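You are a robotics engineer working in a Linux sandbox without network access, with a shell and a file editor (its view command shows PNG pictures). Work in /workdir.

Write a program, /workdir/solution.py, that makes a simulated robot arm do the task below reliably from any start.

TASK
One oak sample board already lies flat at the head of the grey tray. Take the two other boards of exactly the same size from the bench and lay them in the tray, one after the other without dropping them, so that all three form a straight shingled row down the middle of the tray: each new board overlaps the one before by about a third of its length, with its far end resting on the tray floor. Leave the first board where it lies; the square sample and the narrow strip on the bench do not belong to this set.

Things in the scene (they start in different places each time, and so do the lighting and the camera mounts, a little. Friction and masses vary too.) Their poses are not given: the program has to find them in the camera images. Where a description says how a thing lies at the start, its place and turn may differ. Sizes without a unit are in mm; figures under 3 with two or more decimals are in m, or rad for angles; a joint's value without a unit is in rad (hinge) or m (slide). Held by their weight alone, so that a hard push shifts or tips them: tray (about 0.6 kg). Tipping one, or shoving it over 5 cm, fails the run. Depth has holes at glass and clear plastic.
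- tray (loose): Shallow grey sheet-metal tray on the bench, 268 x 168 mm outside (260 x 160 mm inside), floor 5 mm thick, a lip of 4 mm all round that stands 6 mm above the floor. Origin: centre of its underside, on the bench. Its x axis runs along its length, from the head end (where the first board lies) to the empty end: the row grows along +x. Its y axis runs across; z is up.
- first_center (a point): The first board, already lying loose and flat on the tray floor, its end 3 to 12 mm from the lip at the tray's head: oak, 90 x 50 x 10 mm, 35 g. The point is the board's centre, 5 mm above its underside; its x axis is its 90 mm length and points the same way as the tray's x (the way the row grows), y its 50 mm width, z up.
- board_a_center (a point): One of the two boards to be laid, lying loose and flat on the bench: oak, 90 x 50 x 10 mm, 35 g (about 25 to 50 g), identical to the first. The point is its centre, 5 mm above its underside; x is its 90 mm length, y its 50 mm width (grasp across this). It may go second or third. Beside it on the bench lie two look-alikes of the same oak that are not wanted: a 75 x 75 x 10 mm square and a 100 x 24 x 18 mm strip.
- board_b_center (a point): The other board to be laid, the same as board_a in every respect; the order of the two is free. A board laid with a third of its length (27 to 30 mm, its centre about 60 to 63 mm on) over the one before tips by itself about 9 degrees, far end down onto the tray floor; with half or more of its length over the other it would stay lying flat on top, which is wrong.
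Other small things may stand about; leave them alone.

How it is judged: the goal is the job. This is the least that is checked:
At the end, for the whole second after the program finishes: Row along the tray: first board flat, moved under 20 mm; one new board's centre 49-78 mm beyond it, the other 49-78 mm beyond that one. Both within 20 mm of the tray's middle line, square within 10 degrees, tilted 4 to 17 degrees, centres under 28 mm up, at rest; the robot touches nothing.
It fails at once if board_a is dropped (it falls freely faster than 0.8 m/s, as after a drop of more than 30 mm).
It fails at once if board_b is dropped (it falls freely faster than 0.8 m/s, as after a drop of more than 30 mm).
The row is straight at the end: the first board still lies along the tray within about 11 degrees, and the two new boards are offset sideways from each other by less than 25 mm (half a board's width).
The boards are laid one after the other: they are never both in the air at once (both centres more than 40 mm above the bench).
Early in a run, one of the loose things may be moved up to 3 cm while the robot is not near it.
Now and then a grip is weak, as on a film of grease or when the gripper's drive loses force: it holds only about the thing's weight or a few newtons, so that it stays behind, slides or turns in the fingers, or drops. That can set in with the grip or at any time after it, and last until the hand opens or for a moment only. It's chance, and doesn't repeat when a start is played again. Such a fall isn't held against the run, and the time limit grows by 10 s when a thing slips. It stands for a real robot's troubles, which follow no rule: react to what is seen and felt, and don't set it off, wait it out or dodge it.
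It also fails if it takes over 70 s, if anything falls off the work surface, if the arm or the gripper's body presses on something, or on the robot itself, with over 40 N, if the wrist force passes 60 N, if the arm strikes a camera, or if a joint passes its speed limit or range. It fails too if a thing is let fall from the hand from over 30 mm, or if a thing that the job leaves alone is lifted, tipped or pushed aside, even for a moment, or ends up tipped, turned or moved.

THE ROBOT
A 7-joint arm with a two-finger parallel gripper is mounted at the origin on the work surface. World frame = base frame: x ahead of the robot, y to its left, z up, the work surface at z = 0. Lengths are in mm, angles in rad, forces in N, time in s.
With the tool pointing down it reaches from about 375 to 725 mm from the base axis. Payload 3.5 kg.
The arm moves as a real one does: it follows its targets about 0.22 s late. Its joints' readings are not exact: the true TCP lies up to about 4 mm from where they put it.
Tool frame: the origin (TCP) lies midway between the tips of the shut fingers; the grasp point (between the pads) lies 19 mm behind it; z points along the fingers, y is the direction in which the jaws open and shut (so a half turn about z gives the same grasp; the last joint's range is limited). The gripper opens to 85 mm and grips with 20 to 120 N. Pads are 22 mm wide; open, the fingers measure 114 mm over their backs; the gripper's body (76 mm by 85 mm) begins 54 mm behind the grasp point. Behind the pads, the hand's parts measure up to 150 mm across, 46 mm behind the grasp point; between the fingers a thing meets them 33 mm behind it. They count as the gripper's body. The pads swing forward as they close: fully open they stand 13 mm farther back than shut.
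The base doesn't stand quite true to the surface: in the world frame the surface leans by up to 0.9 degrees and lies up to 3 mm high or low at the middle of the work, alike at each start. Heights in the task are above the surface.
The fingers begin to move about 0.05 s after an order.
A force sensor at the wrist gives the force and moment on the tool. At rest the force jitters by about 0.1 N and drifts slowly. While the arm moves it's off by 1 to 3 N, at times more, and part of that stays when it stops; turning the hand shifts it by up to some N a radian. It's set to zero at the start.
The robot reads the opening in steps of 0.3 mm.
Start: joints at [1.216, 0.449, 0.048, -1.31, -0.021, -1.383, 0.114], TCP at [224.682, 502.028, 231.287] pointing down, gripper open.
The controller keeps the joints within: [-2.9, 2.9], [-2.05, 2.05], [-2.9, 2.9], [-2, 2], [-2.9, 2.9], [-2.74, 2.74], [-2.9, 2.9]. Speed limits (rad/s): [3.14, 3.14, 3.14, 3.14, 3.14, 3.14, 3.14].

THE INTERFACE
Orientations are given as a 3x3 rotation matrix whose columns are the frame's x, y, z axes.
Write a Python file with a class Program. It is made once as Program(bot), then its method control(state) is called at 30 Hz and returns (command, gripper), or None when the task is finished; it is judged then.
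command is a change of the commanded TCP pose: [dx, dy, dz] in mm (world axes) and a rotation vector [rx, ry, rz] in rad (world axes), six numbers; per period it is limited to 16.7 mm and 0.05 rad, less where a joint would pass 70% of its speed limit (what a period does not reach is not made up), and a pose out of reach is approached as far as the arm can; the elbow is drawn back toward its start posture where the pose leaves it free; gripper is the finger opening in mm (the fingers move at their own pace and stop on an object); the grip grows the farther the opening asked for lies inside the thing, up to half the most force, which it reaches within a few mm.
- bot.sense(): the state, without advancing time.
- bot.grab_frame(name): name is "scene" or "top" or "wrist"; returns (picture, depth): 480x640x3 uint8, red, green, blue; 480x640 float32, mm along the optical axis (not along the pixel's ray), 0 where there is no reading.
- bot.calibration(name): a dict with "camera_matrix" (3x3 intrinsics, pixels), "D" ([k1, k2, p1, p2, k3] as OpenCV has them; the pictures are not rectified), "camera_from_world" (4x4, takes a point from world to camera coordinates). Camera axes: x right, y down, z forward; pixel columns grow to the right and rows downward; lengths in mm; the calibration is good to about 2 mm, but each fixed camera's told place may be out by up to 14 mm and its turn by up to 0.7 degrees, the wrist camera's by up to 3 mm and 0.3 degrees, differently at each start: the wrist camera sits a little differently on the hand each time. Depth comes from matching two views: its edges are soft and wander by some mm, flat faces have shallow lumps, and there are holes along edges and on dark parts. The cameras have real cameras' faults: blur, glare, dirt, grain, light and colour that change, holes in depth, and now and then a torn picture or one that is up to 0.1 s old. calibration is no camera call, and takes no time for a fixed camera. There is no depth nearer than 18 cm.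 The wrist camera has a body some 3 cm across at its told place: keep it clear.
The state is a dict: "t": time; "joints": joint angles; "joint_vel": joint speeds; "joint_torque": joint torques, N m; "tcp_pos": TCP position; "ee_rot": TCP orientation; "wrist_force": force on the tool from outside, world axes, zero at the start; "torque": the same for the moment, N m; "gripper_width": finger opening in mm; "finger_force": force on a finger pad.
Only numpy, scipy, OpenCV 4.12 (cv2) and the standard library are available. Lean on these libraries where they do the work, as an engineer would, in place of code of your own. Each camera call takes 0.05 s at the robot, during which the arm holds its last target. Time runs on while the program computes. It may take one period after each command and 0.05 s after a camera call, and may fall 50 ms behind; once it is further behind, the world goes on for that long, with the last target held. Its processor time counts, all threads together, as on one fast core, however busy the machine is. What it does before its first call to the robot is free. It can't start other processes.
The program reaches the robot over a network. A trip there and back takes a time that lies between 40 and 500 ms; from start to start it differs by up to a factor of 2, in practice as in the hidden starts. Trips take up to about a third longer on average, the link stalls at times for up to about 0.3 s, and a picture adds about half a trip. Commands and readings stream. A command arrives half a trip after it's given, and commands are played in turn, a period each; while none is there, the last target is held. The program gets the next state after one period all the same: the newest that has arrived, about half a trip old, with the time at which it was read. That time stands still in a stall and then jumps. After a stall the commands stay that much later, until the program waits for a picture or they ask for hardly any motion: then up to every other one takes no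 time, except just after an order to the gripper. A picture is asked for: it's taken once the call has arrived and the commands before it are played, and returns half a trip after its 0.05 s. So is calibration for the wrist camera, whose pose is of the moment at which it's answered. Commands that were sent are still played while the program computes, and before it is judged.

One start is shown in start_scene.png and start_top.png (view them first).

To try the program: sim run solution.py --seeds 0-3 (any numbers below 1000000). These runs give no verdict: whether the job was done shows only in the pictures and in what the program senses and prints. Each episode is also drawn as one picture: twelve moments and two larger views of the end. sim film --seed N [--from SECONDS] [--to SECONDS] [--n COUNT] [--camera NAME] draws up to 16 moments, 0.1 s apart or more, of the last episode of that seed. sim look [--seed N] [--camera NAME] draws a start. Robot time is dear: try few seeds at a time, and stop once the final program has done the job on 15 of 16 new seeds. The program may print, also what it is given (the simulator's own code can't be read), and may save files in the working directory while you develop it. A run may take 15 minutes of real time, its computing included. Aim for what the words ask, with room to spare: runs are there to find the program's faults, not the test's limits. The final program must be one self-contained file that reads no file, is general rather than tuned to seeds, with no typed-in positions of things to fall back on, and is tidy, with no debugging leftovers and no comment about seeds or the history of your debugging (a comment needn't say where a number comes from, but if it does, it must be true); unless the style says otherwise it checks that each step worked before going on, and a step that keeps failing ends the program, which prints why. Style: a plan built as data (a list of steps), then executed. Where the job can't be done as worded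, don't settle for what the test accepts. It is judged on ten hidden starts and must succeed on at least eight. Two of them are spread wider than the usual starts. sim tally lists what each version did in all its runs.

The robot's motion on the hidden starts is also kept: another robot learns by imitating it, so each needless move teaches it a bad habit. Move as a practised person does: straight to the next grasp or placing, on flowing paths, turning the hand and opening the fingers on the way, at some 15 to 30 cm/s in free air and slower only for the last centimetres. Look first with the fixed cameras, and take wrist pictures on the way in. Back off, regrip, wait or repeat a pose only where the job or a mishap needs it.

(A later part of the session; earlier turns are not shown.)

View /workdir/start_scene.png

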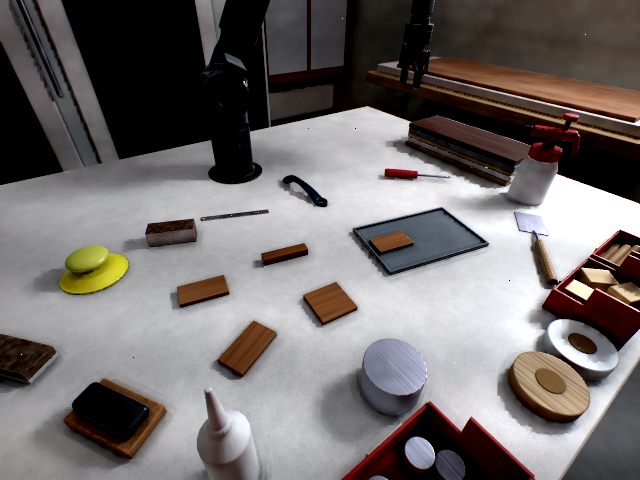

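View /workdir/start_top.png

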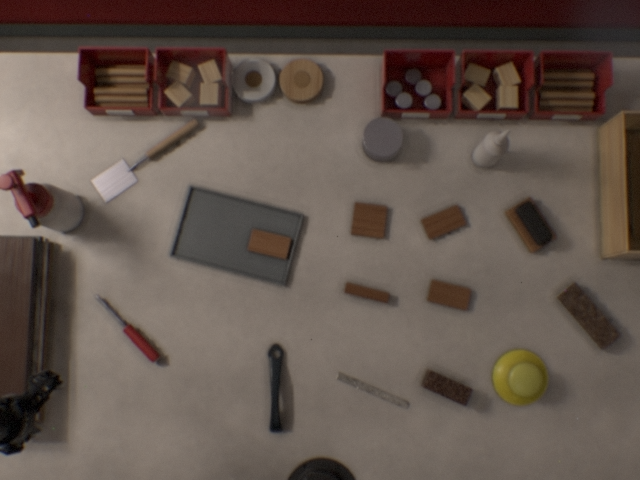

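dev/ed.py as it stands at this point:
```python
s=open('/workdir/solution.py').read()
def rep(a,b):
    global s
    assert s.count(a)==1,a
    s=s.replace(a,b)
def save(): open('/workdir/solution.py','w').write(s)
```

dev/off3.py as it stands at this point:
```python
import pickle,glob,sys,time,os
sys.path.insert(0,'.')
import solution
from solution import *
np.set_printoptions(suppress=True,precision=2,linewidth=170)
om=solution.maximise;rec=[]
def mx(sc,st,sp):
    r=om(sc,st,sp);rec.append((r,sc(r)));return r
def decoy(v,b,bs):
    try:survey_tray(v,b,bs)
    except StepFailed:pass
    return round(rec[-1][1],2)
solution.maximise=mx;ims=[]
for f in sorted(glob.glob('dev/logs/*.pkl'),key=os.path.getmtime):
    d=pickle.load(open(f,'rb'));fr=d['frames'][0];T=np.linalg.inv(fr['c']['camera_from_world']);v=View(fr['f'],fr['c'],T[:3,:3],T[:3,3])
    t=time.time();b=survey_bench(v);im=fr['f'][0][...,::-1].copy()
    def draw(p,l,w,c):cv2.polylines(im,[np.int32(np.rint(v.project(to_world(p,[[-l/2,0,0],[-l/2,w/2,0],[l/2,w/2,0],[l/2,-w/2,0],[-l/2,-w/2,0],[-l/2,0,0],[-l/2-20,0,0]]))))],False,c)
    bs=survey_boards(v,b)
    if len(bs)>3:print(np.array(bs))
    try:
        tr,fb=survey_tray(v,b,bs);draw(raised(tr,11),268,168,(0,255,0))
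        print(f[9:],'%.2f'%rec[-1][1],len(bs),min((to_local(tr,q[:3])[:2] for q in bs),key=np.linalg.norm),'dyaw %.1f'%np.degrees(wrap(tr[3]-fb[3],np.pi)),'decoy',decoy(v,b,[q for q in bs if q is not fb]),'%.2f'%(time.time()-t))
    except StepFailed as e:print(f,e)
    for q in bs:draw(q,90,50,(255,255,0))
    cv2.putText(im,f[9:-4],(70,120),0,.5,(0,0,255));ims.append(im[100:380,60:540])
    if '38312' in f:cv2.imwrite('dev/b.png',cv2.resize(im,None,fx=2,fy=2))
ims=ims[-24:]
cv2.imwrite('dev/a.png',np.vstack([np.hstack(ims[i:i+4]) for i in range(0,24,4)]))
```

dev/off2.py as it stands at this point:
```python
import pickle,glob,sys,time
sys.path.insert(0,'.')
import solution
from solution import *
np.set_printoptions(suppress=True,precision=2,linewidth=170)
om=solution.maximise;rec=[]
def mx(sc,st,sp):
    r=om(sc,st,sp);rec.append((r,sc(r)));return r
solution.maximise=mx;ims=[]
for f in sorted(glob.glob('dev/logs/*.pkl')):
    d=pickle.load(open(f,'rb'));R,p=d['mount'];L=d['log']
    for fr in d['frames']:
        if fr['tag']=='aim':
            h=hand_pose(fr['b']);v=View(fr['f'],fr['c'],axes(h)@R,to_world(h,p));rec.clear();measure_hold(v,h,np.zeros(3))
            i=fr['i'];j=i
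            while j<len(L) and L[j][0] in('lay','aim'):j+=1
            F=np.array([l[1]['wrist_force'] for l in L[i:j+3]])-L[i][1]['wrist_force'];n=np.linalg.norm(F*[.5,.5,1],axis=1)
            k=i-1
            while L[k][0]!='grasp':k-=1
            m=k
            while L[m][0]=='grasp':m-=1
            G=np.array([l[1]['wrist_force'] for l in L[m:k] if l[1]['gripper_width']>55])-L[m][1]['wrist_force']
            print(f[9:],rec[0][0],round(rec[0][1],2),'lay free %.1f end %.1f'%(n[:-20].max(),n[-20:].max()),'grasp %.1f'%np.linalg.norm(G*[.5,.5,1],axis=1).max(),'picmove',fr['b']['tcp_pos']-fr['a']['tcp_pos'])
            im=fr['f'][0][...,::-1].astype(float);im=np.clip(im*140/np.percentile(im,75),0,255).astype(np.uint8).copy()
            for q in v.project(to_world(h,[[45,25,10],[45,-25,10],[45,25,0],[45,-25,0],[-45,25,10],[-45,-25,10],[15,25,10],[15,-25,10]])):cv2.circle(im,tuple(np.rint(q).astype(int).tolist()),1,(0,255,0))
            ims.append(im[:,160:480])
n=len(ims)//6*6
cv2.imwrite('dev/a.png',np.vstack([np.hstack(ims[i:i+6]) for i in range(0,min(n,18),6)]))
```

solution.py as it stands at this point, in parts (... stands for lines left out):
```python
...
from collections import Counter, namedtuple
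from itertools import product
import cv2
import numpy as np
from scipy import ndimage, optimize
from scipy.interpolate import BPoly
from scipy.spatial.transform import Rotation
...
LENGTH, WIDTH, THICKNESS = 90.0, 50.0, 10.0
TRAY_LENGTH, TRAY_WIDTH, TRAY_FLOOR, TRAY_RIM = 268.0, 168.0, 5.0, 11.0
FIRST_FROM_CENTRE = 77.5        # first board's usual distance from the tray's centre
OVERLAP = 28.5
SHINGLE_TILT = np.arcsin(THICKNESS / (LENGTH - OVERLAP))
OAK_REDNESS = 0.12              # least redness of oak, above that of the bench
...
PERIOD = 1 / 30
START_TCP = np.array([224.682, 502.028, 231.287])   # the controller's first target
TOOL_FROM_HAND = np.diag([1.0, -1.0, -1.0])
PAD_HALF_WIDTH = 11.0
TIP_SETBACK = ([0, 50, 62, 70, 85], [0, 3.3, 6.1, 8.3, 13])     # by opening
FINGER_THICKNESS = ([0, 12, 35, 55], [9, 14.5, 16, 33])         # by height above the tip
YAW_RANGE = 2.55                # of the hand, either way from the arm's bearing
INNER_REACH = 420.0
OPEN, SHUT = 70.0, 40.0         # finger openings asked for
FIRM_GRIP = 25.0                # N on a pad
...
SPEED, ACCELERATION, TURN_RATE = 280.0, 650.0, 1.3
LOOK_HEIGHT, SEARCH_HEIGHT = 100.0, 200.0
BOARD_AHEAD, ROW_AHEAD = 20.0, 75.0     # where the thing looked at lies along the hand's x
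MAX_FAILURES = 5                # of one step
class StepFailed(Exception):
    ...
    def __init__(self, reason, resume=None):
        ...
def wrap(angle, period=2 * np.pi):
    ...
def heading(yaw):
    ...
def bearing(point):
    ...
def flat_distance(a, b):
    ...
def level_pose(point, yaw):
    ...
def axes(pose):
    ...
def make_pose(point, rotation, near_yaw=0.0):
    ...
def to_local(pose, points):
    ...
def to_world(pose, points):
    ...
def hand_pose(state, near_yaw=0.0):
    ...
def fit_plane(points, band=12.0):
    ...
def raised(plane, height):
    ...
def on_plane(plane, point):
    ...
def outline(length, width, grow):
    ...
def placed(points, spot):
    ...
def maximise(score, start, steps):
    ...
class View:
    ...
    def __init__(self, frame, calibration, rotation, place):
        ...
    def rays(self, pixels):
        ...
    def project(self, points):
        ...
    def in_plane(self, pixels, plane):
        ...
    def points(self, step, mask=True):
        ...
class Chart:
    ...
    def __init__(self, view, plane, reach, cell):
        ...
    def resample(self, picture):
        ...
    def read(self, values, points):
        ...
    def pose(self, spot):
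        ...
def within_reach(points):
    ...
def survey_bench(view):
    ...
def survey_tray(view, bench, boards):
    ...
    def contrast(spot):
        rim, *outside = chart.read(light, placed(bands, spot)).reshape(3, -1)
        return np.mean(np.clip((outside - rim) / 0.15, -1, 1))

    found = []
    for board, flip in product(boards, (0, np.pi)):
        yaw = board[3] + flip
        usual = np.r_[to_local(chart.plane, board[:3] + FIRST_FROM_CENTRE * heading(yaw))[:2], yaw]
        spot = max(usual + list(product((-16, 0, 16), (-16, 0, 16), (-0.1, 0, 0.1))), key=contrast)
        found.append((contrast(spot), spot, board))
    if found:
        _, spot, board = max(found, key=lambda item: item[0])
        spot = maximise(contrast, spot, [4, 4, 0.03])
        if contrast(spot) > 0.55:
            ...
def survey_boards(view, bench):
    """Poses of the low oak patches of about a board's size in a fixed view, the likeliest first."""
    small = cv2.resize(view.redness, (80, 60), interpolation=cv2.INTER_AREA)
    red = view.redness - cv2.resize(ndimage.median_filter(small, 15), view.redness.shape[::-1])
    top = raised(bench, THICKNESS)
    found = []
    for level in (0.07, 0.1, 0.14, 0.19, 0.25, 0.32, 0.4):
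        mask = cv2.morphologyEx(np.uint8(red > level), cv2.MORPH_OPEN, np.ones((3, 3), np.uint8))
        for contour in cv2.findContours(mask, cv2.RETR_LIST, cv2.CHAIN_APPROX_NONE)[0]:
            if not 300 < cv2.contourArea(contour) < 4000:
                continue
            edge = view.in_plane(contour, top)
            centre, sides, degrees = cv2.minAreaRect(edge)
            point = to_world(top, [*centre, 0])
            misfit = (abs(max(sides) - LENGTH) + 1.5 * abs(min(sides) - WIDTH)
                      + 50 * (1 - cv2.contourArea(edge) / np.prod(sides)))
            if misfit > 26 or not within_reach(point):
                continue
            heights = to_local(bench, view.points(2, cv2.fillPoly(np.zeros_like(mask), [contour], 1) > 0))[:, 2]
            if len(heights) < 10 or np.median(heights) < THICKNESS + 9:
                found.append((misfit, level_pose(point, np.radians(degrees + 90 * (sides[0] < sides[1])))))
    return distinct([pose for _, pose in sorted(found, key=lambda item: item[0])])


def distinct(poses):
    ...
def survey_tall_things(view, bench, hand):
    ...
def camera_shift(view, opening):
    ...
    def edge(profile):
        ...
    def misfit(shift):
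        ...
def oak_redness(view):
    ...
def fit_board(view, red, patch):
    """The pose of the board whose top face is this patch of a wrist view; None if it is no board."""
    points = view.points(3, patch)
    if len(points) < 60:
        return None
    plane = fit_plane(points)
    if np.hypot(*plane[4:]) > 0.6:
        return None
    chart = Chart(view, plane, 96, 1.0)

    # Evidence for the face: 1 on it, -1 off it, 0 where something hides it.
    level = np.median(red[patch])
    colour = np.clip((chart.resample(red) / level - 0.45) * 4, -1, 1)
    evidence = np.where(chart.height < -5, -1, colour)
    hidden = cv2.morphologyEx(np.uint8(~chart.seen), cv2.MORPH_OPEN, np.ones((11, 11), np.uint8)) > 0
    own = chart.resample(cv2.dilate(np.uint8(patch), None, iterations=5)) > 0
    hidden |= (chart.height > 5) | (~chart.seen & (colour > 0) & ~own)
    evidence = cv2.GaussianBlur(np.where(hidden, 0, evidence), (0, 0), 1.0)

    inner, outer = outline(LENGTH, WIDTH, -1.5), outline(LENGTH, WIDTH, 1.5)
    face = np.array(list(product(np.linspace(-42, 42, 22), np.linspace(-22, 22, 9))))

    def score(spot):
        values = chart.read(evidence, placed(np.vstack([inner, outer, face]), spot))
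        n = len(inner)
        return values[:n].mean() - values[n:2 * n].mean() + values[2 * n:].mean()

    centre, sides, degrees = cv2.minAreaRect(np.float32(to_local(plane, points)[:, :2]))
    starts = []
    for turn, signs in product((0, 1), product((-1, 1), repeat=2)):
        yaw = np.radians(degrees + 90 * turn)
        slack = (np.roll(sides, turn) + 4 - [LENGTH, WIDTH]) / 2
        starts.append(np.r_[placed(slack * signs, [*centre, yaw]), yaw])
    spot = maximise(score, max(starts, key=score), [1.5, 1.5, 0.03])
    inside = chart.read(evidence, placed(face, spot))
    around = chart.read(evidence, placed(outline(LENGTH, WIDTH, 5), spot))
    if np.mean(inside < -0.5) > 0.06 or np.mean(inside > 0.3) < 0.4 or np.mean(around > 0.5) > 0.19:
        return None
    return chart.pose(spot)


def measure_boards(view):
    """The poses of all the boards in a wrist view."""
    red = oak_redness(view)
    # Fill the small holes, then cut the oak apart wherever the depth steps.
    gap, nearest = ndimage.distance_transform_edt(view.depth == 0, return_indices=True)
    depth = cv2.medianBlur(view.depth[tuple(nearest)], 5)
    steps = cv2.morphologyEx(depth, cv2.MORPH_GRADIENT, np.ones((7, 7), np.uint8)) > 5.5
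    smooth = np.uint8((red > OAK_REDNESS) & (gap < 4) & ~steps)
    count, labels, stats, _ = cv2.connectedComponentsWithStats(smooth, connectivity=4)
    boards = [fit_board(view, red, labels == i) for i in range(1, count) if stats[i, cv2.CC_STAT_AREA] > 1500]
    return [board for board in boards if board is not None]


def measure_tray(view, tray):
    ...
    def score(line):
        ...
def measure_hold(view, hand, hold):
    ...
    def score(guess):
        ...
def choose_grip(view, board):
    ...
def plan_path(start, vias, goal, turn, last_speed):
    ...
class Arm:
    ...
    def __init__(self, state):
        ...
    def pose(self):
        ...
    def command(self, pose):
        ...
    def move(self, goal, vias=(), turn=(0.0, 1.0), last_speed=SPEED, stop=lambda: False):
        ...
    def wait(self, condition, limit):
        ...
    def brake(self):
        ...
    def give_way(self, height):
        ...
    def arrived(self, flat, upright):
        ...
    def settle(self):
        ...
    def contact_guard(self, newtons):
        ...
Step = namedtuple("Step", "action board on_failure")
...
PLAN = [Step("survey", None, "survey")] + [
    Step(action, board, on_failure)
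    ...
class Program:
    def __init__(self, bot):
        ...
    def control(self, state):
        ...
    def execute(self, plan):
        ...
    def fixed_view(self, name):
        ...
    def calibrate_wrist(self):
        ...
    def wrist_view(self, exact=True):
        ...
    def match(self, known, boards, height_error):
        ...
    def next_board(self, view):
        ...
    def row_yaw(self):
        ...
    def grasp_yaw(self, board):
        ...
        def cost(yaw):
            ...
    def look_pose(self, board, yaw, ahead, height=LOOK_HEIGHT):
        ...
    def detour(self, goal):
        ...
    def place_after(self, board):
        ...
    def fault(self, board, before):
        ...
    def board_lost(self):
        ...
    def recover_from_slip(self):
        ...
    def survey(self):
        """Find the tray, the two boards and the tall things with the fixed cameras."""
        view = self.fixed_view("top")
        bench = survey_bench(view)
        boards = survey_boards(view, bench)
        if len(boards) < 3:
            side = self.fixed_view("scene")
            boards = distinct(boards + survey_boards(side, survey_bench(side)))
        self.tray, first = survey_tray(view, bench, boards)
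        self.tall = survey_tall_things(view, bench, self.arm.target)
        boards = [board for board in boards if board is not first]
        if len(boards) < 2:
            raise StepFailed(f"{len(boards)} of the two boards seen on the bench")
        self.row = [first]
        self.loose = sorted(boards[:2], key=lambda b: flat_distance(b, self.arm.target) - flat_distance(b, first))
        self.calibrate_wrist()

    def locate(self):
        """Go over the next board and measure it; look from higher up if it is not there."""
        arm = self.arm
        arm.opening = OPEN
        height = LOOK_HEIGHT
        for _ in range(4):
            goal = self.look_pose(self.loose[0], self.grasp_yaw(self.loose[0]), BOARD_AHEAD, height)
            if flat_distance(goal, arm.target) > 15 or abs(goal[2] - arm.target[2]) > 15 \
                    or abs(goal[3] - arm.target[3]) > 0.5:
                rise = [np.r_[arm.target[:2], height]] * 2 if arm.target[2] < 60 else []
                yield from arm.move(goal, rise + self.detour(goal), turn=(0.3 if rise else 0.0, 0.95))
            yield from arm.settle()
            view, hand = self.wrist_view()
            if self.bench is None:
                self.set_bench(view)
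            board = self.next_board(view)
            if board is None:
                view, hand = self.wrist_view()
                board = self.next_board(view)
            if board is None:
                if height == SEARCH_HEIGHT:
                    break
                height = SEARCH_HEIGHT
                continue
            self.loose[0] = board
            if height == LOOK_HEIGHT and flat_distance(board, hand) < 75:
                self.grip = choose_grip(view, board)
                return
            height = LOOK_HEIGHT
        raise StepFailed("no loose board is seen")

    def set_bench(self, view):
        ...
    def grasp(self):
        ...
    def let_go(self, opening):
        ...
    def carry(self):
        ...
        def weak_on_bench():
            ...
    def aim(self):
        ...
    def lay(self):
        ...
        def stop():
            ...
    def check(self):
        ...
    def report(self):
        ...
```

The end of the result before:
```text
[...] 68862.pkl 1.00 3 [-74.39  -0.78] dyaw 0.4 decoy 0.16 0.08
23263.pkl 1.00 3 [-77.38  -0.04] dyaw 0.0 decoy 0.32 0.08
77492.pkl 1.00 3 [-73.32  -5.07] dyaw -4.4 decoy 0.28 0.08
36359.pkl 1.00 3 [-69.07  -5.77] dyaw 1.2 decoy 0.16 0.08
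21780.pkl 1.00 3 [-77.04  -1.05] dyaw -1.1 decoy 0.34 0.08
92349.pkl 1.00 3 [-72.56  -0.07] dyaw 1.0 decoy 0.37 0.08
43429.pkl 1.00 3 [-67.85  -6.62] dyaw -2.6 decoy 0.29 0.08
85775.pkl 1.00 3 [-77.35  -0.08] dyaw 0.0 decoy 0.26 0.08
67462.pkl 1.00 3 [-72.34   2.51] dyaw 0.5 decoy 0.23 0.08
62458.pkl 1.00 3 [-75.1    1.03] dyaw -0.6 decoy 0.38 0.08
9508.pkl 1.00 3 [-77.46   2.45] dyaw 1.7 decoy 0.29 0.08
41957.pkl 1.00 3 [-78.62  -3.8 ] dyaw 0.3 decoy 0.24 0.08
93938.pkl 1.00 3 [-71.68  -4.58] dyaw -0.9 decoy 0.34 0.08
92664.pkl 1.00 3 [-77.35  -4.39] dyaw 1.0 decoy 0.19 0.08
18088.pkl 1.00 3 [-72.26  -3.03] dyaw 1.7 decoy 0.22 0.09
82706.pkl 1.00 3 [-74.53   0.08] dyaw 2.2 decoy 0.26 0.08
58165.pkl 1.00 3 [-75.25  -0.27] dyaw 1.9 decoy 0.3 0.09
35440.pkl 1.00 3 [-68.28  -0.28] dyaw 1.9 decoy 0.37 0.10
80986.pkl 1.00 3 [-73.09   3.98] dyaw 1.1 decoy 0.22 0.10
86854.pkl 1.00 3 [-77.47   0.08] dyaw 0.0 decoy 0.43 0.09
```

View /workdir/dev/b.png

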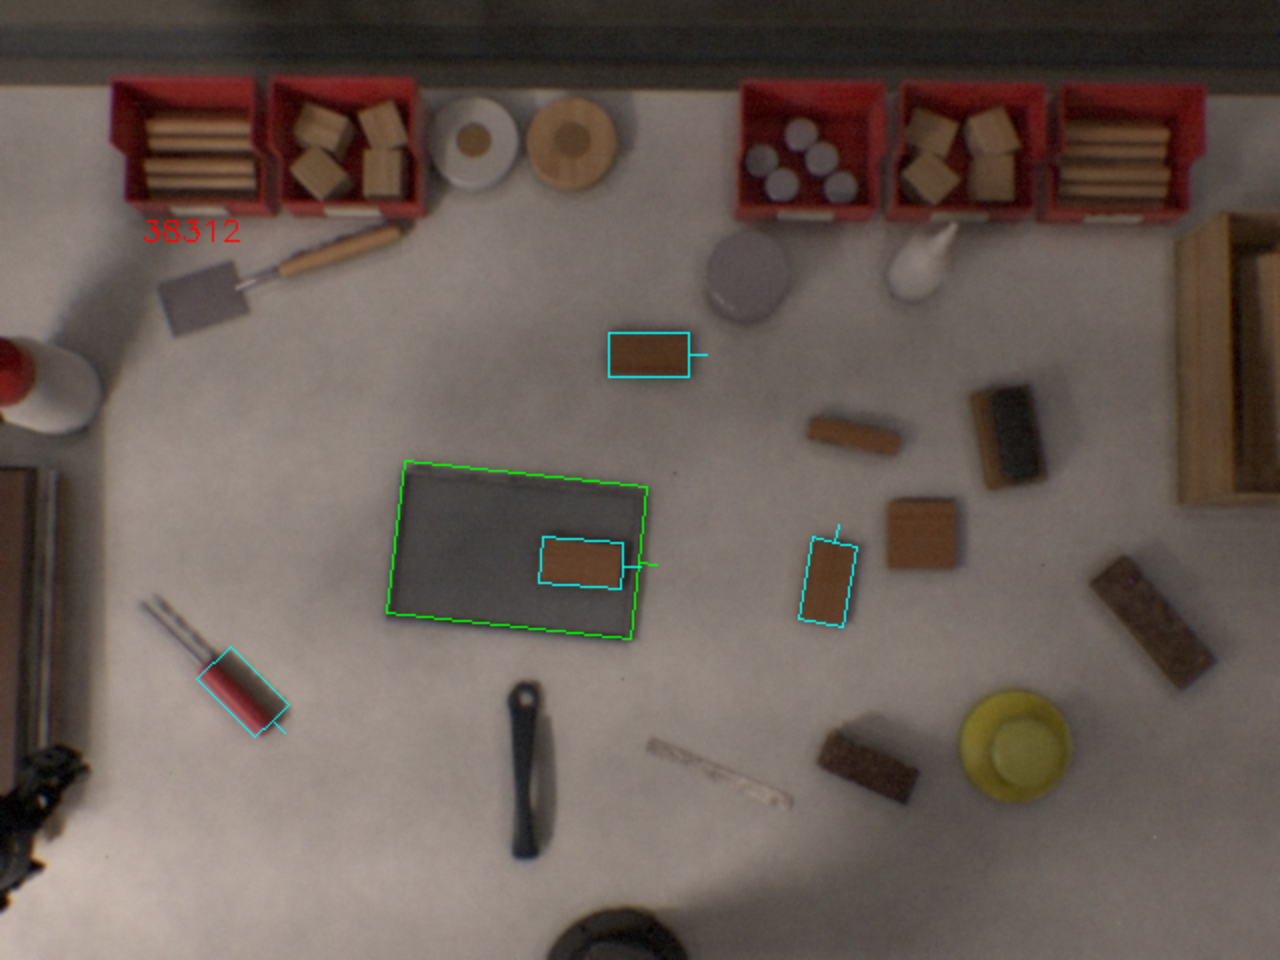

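```bash
cd /workdir; python3 - <<'E'
import sys;sys.path.insert(0,'dev')
from ed import *
rep("contrast(spot) > 0.55","contrast(spot) > 0.65")
rep('''            heights = to_local(bench, view.points(2, cv2.fillPoly(np.zeros_like(mask), [contour], 1) > 0))[:, 2]
            if len(heights) < 10 or np.median(heights) < THICKNESS + 9:
''','''            patch = cv2.fillPoly(np.zeros_like(mask), [contour], 1) > 0
            heights = to_local(bench, view.points(2, patch))[:, 2]
            misfit += 40 * red[patch].std()     # a board is of one colour
            if misfit < 32 and (len(heights) < 10 or np.median(heights) < THICKNESS + 9):
''')
rep('''        self.loose = sorted(boards[:2], key=lambda b: flat_distance(b, self.arm.target) - flat_distance(b, first))
''','''        # The two likeliest, in the order that makes the shorter way; any others are kept in reserve.
        self.loose = sorted(boards[:2], key=lambda b: flat_distance(b, self.arm.target) - flat_distance(b, first))
        self.loose += boards[2:]
''')
rep('''        raise StepFailed("no loose board is seen")
''','''        if len(self.row) + len(self.loose) > 3:
            self.loose.pop(0)
        raise StepFailed("no loose board is seen")
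''')
save()
E
sed 's/^    return distinct(\[pose for/    print(np.round([min(m for m,q in found if flat_distance(q,p)<50) for p in distinct([q for _,q in sorted(found,key=lambda i:i[0])])]),end=" ")\n&/' solution.py > /tmp/solution.py; sed "s#sys.path.insert(0,'.')#sys.path.insert(0,'/tmp')#" dev/off3.py > /tmp/o.py; python3 /tmp/o.py | cut -c1-50; sed -n '/^class Program/,$p' solution.py
```

```text
[ 8.  9. 17.] 69037.pkl 0.98 3 [-65.07   7.87] dya
[10. 10. 11.] 4543.pkl 1.00 3 [-84.47  -5.48] dyaw
[ 8.  9. 11.] 53785.pkl 1.00 3 [-74.35   5.34] dya
[ 8. 10. 10.] 74396.pkl 1.00 3 [-73.26   1.58] dya
[7. 8. 8.] 2832.pkl 1.00 3 [-75.18  -0.21] dyaw 1.
[ 8.  8. 10.] 21490.pkl 1.00 3 [-75.19  -1.94] dya
[8. 9. 9.] 38312.pkl 1.00 3 [-70.01   6.4 ] dyaw -
[7. 8. 9.] 71991.pkl 1.00 3 [-76.01   3.36] dyaw -
[ 8.  8. 13.] 81684.pkl 1.00 3 [-72.9    3.32] dya
[7. 8. 9.] 65467.pkl 1.00 3 [-70.99   2.68] dyaw -
[ 7.  8. 10.] 47039.pkl 1.00 3 [-72.21  -0.56] dya
[8. 8. 9.] 31767.pkl 1.00 3 [-74.48   5.4 ] dyaw 1
[7. 8. 9.] 94390.pkl 1.00 3 [-74.67   0.95] dyaw 1
[ 7.  9. 13.] 70338.pkl 1.00 3 [-72.38  -6.75] dya
[7. 7. 8.] 85525.pkl 1.00 3 [-68.66   4.16] dyaw -
[8. 9. 9.] 41720.pkl 1.00 3 [-72.6    1.68] dyaw 0
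[7. 8. 9.] 68862.pkl 1.00 3 [-74.39  -0.78] dyaw 0
[ 8.  8. 11.] 23263.pkl 1.00 3 [-77.38  -0.04] dya
[8. 9. 9.] 77492.pkl 1.00 3 [-73.32  -5.07] dyaw -
[6. 8. 9.] 36359.pkl 1.00 3 [-69.07  -5.77] dyaw 1
[ 9.  9. 10.] 21780.pkl 1.00 3 [-77.04  -1.05] dya
[7. 8. 9.] 92349.pkl 1.00 3 [-72.56  -0.07] dyaw 1
[ 8.  9. 10.] 43429.pkl 1.00 3 [-67.85  -6.62] dya
[ 8. 10. 10.] 85775.pkl 1.00 3 [-77.35  -0.08] dya
[8. 9. 9.] 67462.pkl 1.00 3 [-72.34   2.51] dyaw 0
[9. 9. 9.] 62458.pkl 1.00 3 [-75.1    1.03] dyaw -
[7. 8. 9.] 9508.pkl 1.00 3 [-77.46   2.45] dyaw 1.
[ 8.  9. 10.] 41957.pkl 1.00 3 [-78.62  -3.8 ] dya
[6. 8. 9.] 93938.pkl 1.00 3 [-71.68  -4.58] dyaw -
[5. 9. 9.] 92664.pkl 1.00 3 [-77.35  -4.39] dyaw 1
[ 7. 10. 11.] 18088.pkl 1.00 3 [-72.26  -3.03] dya
[ 7.  8. 11.] 82706.pkl 1.00 3 [-74.53   0.08] dya
[ 8. 10. 12.] 58165.pkl 1.00 3 [-75.25  -0.27] dya
[8. 8. 9.] 35440.pkl 1.00 3 [-68.28  -0.28] dyaw 1
[ 8. 10. 11.] 80986.pkl 1.00 3 [-73.09   3.98] dya
[7. 7. 8.] 86854.pkl 1.00 3 [-77.47   0.08] dyaw 0
class Program:
    def __init__(self, bot):
        self.bot = bot
        self.arm = Arm(bot.sense())
        self.lens = None        # the wrist camera's calibration
        self.mount = None       # its axes and place in the hand's frame
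        self.bench = None       # the bench's plane, by the wrist camera
        self.tray = None        # pose of the centre of the tray's underside
        self.tall = None        # points of the tall things about
        self.row = []           # poses of the boards that lie in the row
        self.loose = []         # poses of the boards still to lay, the next one first
        self.grip = None        # (opening, shift) chosen for the next board
        self.hold = None        # (shift, sag, pitch) of the board in the hand
        self.place = None       # the hand's pose for laying it
        self.commands = self.execute(PLAN)

    def control(self, state):
        self.arm.state = state
        command = next(self.commands, None)
        return None if command is None else (command, self.arm.opening)

    def execute(self, plan):
        failures = Counter()
        index = 0
        while index < len(plan):
            step = plan[index]
            try:
                yield from getattr(self, step.action)() or ()
                index += 1
            except StepFailed as failure:
                name = f"{step.action} ({step.board} board)" if step.board else step.action
                failures[step] += 1
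                if failures[step] >= MAX_FAILURES:
                    print(f"Giving up: {name} keeps failing: {failure}")
                    return
                print(f"{self.arm.state['t']:.1f} s: {name} failed: {failure}")
                index = [s[:2] for s in plan].index((failure.resume or step.on_failure, step.board))

    # -- pictures

    def fixed_view(self, name):
        calibration = self.bot.calibration(name)
        pose = np.linalg.inv(calibration["camera_from_world"])
        return View(self.bot.grab_frame(name), calibration, pose[:3, :3], pose[:3, 3])

    def calibrate_wrist(self):
        """Find the wrist camera's pose on the hand, which is at rest and open."""
        self.lens = self.bot.calibration("wrist")
        frame = self.bot.grab_frame("wrist")
        state = self.bot.sense()
        camera, hand = np.linalg.inv(self.lens["camera_from_world"]), hand_pose(state)
        rotation, place = axes(hand).T @ camera[:3, :3], to_local(hand, camera[:3, 3])
        self.mount = rotation, place + camera_shift(View(frame, self.lens, rotation, place), state["gripper_width"])

    def wrist_view(self, exact=True):
        """A wrist view and the hand's pose in it; if `exact`, one taken with little rise or fall."""
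        for _ in range(3):
            before = self.bot.sense()
            frame = self.bot.grab_frame("wrist")
            after = self.arm.state = self.bot.sense()
            start, end = (hand_pose(state, self.arm.target[3]) for state in (before, after))
            if not exact or abs(end[2] - start[2]) < 3:
                break
        hand = end - (end - start) * 0.05 / max(after["t"] - before["t"], 0.1)
        return View(frame, self.lens, axes(hand) @ self.mount[0], to_world(hand, self.mount[1])), hand

    # -- reasoning

    def match(self, known, boards, height_error):
        """The one of the boards that is the known board of the row, or None."""
        radius = 75 if known is self.row[0] else 40     # the first may be known from afar only
        same = [board for board in boards if flat_distance(board, known) < radius
                and abs(board[2] - known[2]) < height_error and abs(wrap(board[3] - known[3], np.pi)) < 0.4]
        return min(same, key=lambda board: flat_distance(board, known), default=None)

    def next_board(self, view):
        """The board in view that is nearest to where the next one should be and not of the row."""
        boards = measure_boards(view)
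        for known in self.row:
            taken = self.match(known, boards, 4.5)
            boards = [board for board in boards if board is not taken]
        return min(boards, key=lambda board: flat_distance(board, self.loose[0]), default=None)

    def row_yaw(self):
        """The hand's yaw over the tray: camera first, if the last joint allows."""
        toward = bearing(self.tray)
        yaw = wrap(self.tray[3] - toward)
        return toward + (yaw if abs(yaw) < YAW_RANGE - 0.3 else wrap(yaw, np.pi))

    def grasp_yaw(self, board):
        """Of the hand's yaws across the board, the one with least turning and room for the camera."""
        def cost(yaw):
            camera = board[:3] + self.mount[1][0] * heading(yaw)
            near = np.hypot(*(self.tall[:, :2] - camera[:2]).T) < 70
            return (abs(yaw - self.arm.target[3]) + abs(self.row_yaw() - yaw)
                    + 10 * (np.sum(self.tall[near, 2] > 105) > 3))

        yaws = wrap(board[3], np.pi) + np.pi * np.arange(-2, 3)
        return min(yaws[np.abs(yaws - bearing(board)) < YAW_RANGE], key=cost)

    def look_pose(self, board, yaw, ahead, height=LOOK_HEIGHT):
        point = board[:3] - ahead * heading(yaw)
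        return level_pose([point[0], point[1], height], yaw)

    def detour(self, goal):
        """Vias that lift the way to the goal over any tall thing near it."""
        line = np.linspace(self.arm.target[:3], goal[:3], 12)[1:-1]
        apart = np.linalg.norm(self.tall[:, None, :2] - line[:, :2], axis=2)
        needed = self.tall[:, None, 2] + np.interp(apart, [55, 85, 110, 111], [25, -40, -100, -300])
        lack = np.sort((needed - np.maximum(line[:, 2], LOOK_HEIGHT)).max(axis=1))
        if len(lack) < 5 or lack[-5] <= 0:
            return []
        return [np.r_[point[:2], max(point[2], LOOK_HEIGHT) + 1.6 * lack[-5]] for point in line[[0, 4, -1]]]

    def place_after(self, board):
        """The pose for the board after this one: on its far edge, and down to the tray's floor."""
        ends = to_local(self.tray, to_world(board, [[LENGTH / 2, 0, 0], [-LENGTH / 2, 0, 0]]))
        x, _, z = max(ends, key=lambda end: end[0])
        y = np.clip(to_local(self.tray, self.row[0][:3])[1], -8, 8)
        rotation = axes(self.tray) @ Rotation.from_euler("y", SHINGLE_TILT).as_matrix()
        centre = to_world(self.tray, [x, y, z]) + rotation @ [LENGTH / 2 - OVERLAP, 0, THICKNESS]
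        return make_pose(centre, rotation)

    def fault(self, board, before):
        """What keeps this board from following the one before it in the row, or None."""
        wanted = self.place_after(before)
        along, across, _ = to_local(wanted, board[:3])
        turn = np.degrees(wrap(board[3] - wanted[3], np.pi))
        tilt = np.degrees(np.hypot(*(board[4:] - wanted[4:])))
        if abs(along) < 7 and abs(across) < 8 and abs(turn) < 5 and tilt < 3.5:
            return None
        return f"it is off by {along:.0f} mm along, {across:.0f} mm across, {turn:.0f} deg turn, {tilt:.0f} deg tilt"

    def board_lost(self):
        return self.arm.state["gripper_width"] < WIDTH - 6

    def recover_from_slip(self):
        """Stop, clear of the board that has left the fingers, and note where it should have come down."""
        arm = self.arm
        self.loose[0] = level_pose(arm.pose[:3] + 2 * arm.last_move[:3], arm.pose[3])
        arm.opening = OPEN
        yield from arm.give_way(5) if arm.target[2] < arm.pose[2] - 5 else arm.brake()
        raise StepFailed("the board slipped out of the fingers")

    # -- steps

    def survey(self):
        """Find the tray, the two boards and the tall things with the fixed cameras."""
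        view = self.fixed_view("top")
        bench = survey_bench(view)
        boards = survey_boards(view, bench)
        if len(boards) < 3:
            side = self.fixed_view("scene")
            boards = distinct(boards + survey_boards(side, survey_bench(side)))
        self.tray, first = survey_tray(view, bench, boards)
        self.tall = survey_tall_things(view, bench, self.arm.target)
        boards = [board for board in boards if board is not first]
        if len(boards) < 2:
            raise StepFailed(f"{len(boards)} of the two boards seen on the bench")
        self.row = [first]
        # The two likeliest, in the order that makes the shorter way; any others are kept in reserve.
        self.loose = sorted(boards[:2], key=lambda b: flat_distance(b, self.arm.target) - flat_distance(b, first))
        self.loose += boards[2:]
        self.calibrate_wrist()

    def locate(self):
        """Go over the next board and measure it; look from higher up if it is not there."""
        arm = self.arm
        arm.opening = OPEN
        height = LOOK_HEIGHT
        for _ in range(4):
            goal = self.look_pose(self.loose[0], self.grasp_yaw(self.loose[0]), BOARD_AHEAD, height)
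            if flat_distance(goal, arm.target) > 15 or abs(goal[2] - arm.target[2]) > 15 \
                    or abs(goal[3] - arm.target[3]) > 0.5:
                rise = [np.r_[arm.target[:2], height]] * 2 if arm.target[2] < 60 else []
                yield from arm.move(goal, rise + self.detour(goal), turn=(0.3 if rise else 0.0, 0.95))
            yield from arm.settle()
            view, hand = self.wrist_view()
            if self.bench is None:
                self.set_bench(view)
            board = self.next_board(view)
            if board is None:
                view, hand = self.wrist_view()
                board = self.next_board(view)
            if board is None:
                if height == SEARCH_HEIGHT:
                    break
                height = SEARCH_HEIGHT
                continue
            self.loose[0] = board
            if height == LOOK_HEIGHT and flat_distance(board, hand) < 75:
                self.grip = choose_grip(view, board)
                return
            height = LOOK_HEIGHT
        if len(self.row) + len(self.loose) > 3:
            self.loose.pop(0)
        raise StepFailed("no loose board is seen")

    def set_bench(self, view):
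        points = view.points(6)
        if len(points) < 200:
            raise StepFailed("the wrist camera gives no depth")
        self.bench = fit_plane(points)
        self.row[0][:3] = on_plane(raised(self.bench, TRAY_FLOOR + THICKNESS), self.row[0])

    def grasp(self):
        """Come down on the board and shut the fingers across it."""
        arm = self.arm
        board = self.loose[0]
        arm.opening, shift = self.grip
        goal = np.r_[to_world(board, [shift, 0, -THICKNESS]), self.grasp_yaw(board), board[4:]]
        self.hold = np.array([to_local(goal, board[:3])[0], 0.0, 0.0])
        touching = arm.contact_guard(7)
        above = to_world(goal, [0, 0, np.clip(0.6 * (arm.target[2] - goal[2]), 0, 60)])
        if (yield from arm.move(goal, [above, above], (0.0, 0.6), last_speed=50, stop=touching)):
            yield from arm.wait(lambda: touching() or arm.arrived(3, 1.8), 1.0)
        if touching() or not arm.arrived(4, 3):
            yield from arm.give_way(4)
            raise StepFailed("the fingers did not get down beside the board")
        arm.opening = SHUT
        yield from arm.wait(lambda: arm.state["gripper_width"] < WIDTH + 2, 1.2)
        firm = yield from arm.wait(lambda: arm.state["finger_force"] > FIRM_GRIP, 0.35)
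        width = arm.state["gripper_width"]
        if not firm or abs(width - WIDTH) > 5:
            yield from self.let_go(self.grip[0])
            raise StepFailed(f"no firm grip, at an opening of {width:.0f} mm",
                             resume="grasp" if abs(width - WIDTH) < 3 else None)

    def let_go(self, opening):
        self.arm.opening = opening
        return (yield from self.arm.wait(lambda: self.arm.state["gripper_width"] > WIDTH + 4, 1.5))

    def carry(self):
        """Lift the board and take it to where the end of the row is in view."""
        arm = self.arm
        start = arm.target
        goal = self.look_pose(self.row[-1], self.row_yaw(), ROW_AHEAD)

        def weak_on_bench():
            return arm.state["finger_force"] < FIRM_GRIP / 2 and arm.pose[2] < start[2] + 1.5

        vias = [np.r_[start[:2], LOOK_HEIGHT]] * 2 + self.detour(goal)
        if (yield from arm.move(goal, vias, (0.25, 0.97), stop=lambda: self.board_lost() or weak_on_bench())):
            yield from arm.settle()
        if self.board_lost():
            yield from self.recover_from_slip()
        if weak_on_bench():
            arm.opening = self.grip[0]
            yield from arm.give_way(0)
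            yield from self.let_go(self.grip[0])
            raise StepFailed("the grip went weak", resume="grasp")

    def aim(self):
        """Measure the end of the row, the tray and the board in the hand; work out where to lay it."""
        arm = self.arm
        view, hand = self.wrist_view()
        last = self.match(self.row[-1], measure_boards(view), 8)
        if last is None:
            if arm.target[2] < SEARCH_HEIGHT - 60:
                yield from arm.move(arm.target + [0, 0, 25, 0, 0, 0])
                yield from arm.settle()
            raise StepFailed("the last board of the row is not seen")
        if len(self.row) == 1:
            self.tray[:3] = last[:3] + FIRST_FROM_CENTRE * heading(self.tray[3]) - [0, 0, TRAY_FLOOR + THICKNESS]
        self.tray = measure_tray(view, self.tray)
        self.row[-1] = last
        shift, sag, pitch = self.hold = measure_hold(view, hand, self.hold)
        board = self.place_after(self.row[-1])
        board[3] = hand[3] + wrap(board[3] - hand[3], np.pi)
        rotation = axes(board) @ Rotation.from_euler("y", -pitch).as_matrix()
        self.place = make_pose(board[:3] - rotation @ [shift, 0, THICKNESS - sag], rotation, hand[3])

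    def lay(self):
        """Tilt the board, set it down on the row and let go."""
        arm = self.arm
        touching, blocked = arm.contact_guard(4), arm.contact_guard(9)

        def stop():
            return self.board_lost() or blocked() or (touching() and arm.pose[2] < self.place[2] + 6)

        above = self.place[:3] + [0, 0, 55]
        if (yield from arm.move(self.place, [above, above], (0.0, 0.75), last_speed=25, stop=stop)):
            yield from arm.wait(lambda: stop() or arm.arrived(3, 0.9), 0.8)
        if self.board_lost():
            yield from self.recover_from_slip()
        if arm.pose[2] > self.place[2] + 15:
            yield from arm.give_way(5)
            raise StepFailed("the board does not get down to its place", resume="carry")
        self.loose[0] = self.place_after(self.row[-1])
        arm.opening = OPEN
        if touching():
            yield from arm.give_way(0)
        if not (yield from self.let_go(OPEN)):
            raise StepFailed("the fingers do not open", resume="lay")

    def check(self):
        """Rise off the board and see that it lies as it should."""
        arm = self.arm
        goal = self.look_pose(self.loose[0], arm.target[3], 2 * BOARD_AHEAD)
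        yield from arm.move(goal, [arm.target[:3] + [0, 0, 45]], (0.2, 1.0))
        for _ in range(2):
            board = self.next_board(self.wrist_view(exact=False)[0])
            fault = "it is not seen" if board is None else self.fault(board, self.row[-1])
            if fault is None:
                board[2] = self.loose[0][2]     # a picture taken while rising tells the height poorly
                self.row.append(board)
                self.loose.pop(0)
                return
            yield from arm.settle()
        raise StepFailed(f"the board does not lie right: {fault}")

    def report(self):
        """Say how the row lies. The second board was measured again just before the third was laid."""
        fault = self.fault(self.row[1], self.row[0])
        if fault:
            print(f"The boards are laid, but the second has been disturbed: {fault}")
        else:
            print("Done: the three boards lie in a shingled row.")
```

```bash
cd /workdir; cat > dev/off4.py <<'E'
import pickle,glob,sys,time
sys.path.insert(0,'.')
from solution import *
np.set_printoptions(suppress=True,precision=2,linewidth=170)
rng=np.random.default_rng(0);lo=[];res={k:[] for k in(60,110,170,250)}
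for f in sorted(glob.glob('dev/logs/*.pkl')):
    d=pickle.load(open(f,'rb'));R,p=d['mount']
    for fr in d['frames']:
        if fr['tag'] in('aim','locate','check'):
            h=hand_pose(fr['b']);mk=lambda F:View(F,fr['c'],axes(h)@R,to_world(h,p));v=mk(fr['f']);bs=measure_boards(v)
            if not bs:print('none',f,fr['tag']);continue
            b=min(bs,key=lambda b:flat_distance(b,h+np.r_[heading(h[3])*45,0,0,0]))
            px=v.project(to_world(b,[(x,y,0) for x in range(-40,41,4) for y in range(-20,21,4)]));lo.append(np.percentile(ndimage.map_coordinates(oak_redness(v),px[:,::-1].T,order=1,mode='nearest'),5))
            c=px[rng.integers(len(px))];yy,xx=np.mgrid[:480,:640];g=np.exp(-((xx-c[0])**2+(yy-c[1])**2)/2/60**2)
            for k in res:
                im=np.clip(fr['f'][0]+g[...,None]*k,0,255).astype(np.uint8);q=measure_boards(mk((im,fr['f'][1])))
                res[k].append(min([flat_distance(b,x) for x in q]+[99]))
print(np.sort(lo)[:10],len(lo))
for k,r in res.items():r=np.array(r);print(k,'miss',(r>20).mean(),'bad',((r>2.5)&(r<20)).mean())
E
python3 dev/off4.py
python3 - <<'E'
import sys;sys.path.insert(0,'dev')
from ed import *
rep('''    evidence = np.where(chart.height < -5, -1, colour)
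''','''    evidence = np.where(chart.height < -5, -1, colour)
    flush = chart.seen & (np.abs(chart.height) < 2.5)      # counts even where glare has washed the colour out
    evidence = np.where(flush, np.maximum(evidence, 0.45), evidence)
''')
rep('''    smooth = np.uint8((red > OAK_REDNESS) & (gap < 4) & ~steps)
    count, labels, stats, _ = cv2.connectedComponentsWithStats(smooth, connectivity=4)
    boards = [fit_board(view, red, labels == i) for i in range(1, count) if stats[i, cv2.CC_STAT_AREA] > 1500]
    return [board for board in boards if board is not None]
''','''    smooth = (gap < 4) & ~steps
    oak = red > OAK_REDNESS

    # A small surface that is partly oak is taken whole, as glare may hide the rest of its colour.
    count, labels = cv2.connectedComponents(np.uint8(smooth), connectivity=4)
    areas = np.bincount(labels.ravel(), minlength=count)
    whole = (areas < 22000) & (np.bincount(labels[oak], minlength=count) > 0.15 * areas)
    count, labels, stats, _ = cv2.connectedComponentsWithStats(np.uint8(smooth & (oak | whole[labels])), connectivity=4)
    boards = [fit_board(view, red, labels == i) for i in range(1, count) if stats[i, cv2.CC_STAT_AREA] > 1500]
    return [board for board in boards if board is not None]
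''')
rep("level = np.median(red[patch])","level = max(np.median(red[patch]), OAK_REDNESS)")
rep("then cut the oak apart wherever","then cut the picture apart wherever")
save()
E
python3 dev/off4.py
```

```text
[0.23 0.25 0.25 0.28 0.28 0.28 0.28 0.29 0.3  0.3 ] 86
60 miss 0.011627906976744186 bad 0.0
110 miss 0.06976744186046512 bad 0.0
170 miss 0.7325581395348837 bad 0.0
250 miss 0.9302325581395349 bad 0.0
[0.22 0.24 0.25 0.28 0.28 0.28 0.29 0.29 0.3  0.3 ] 86
60 miss 0.0 bad 0.0
110 miss 0.0 bad 0.0
170 miss 0.046511627906976744 bad 0.0
250 miss 0.11627906976744186 bad 0.0
```

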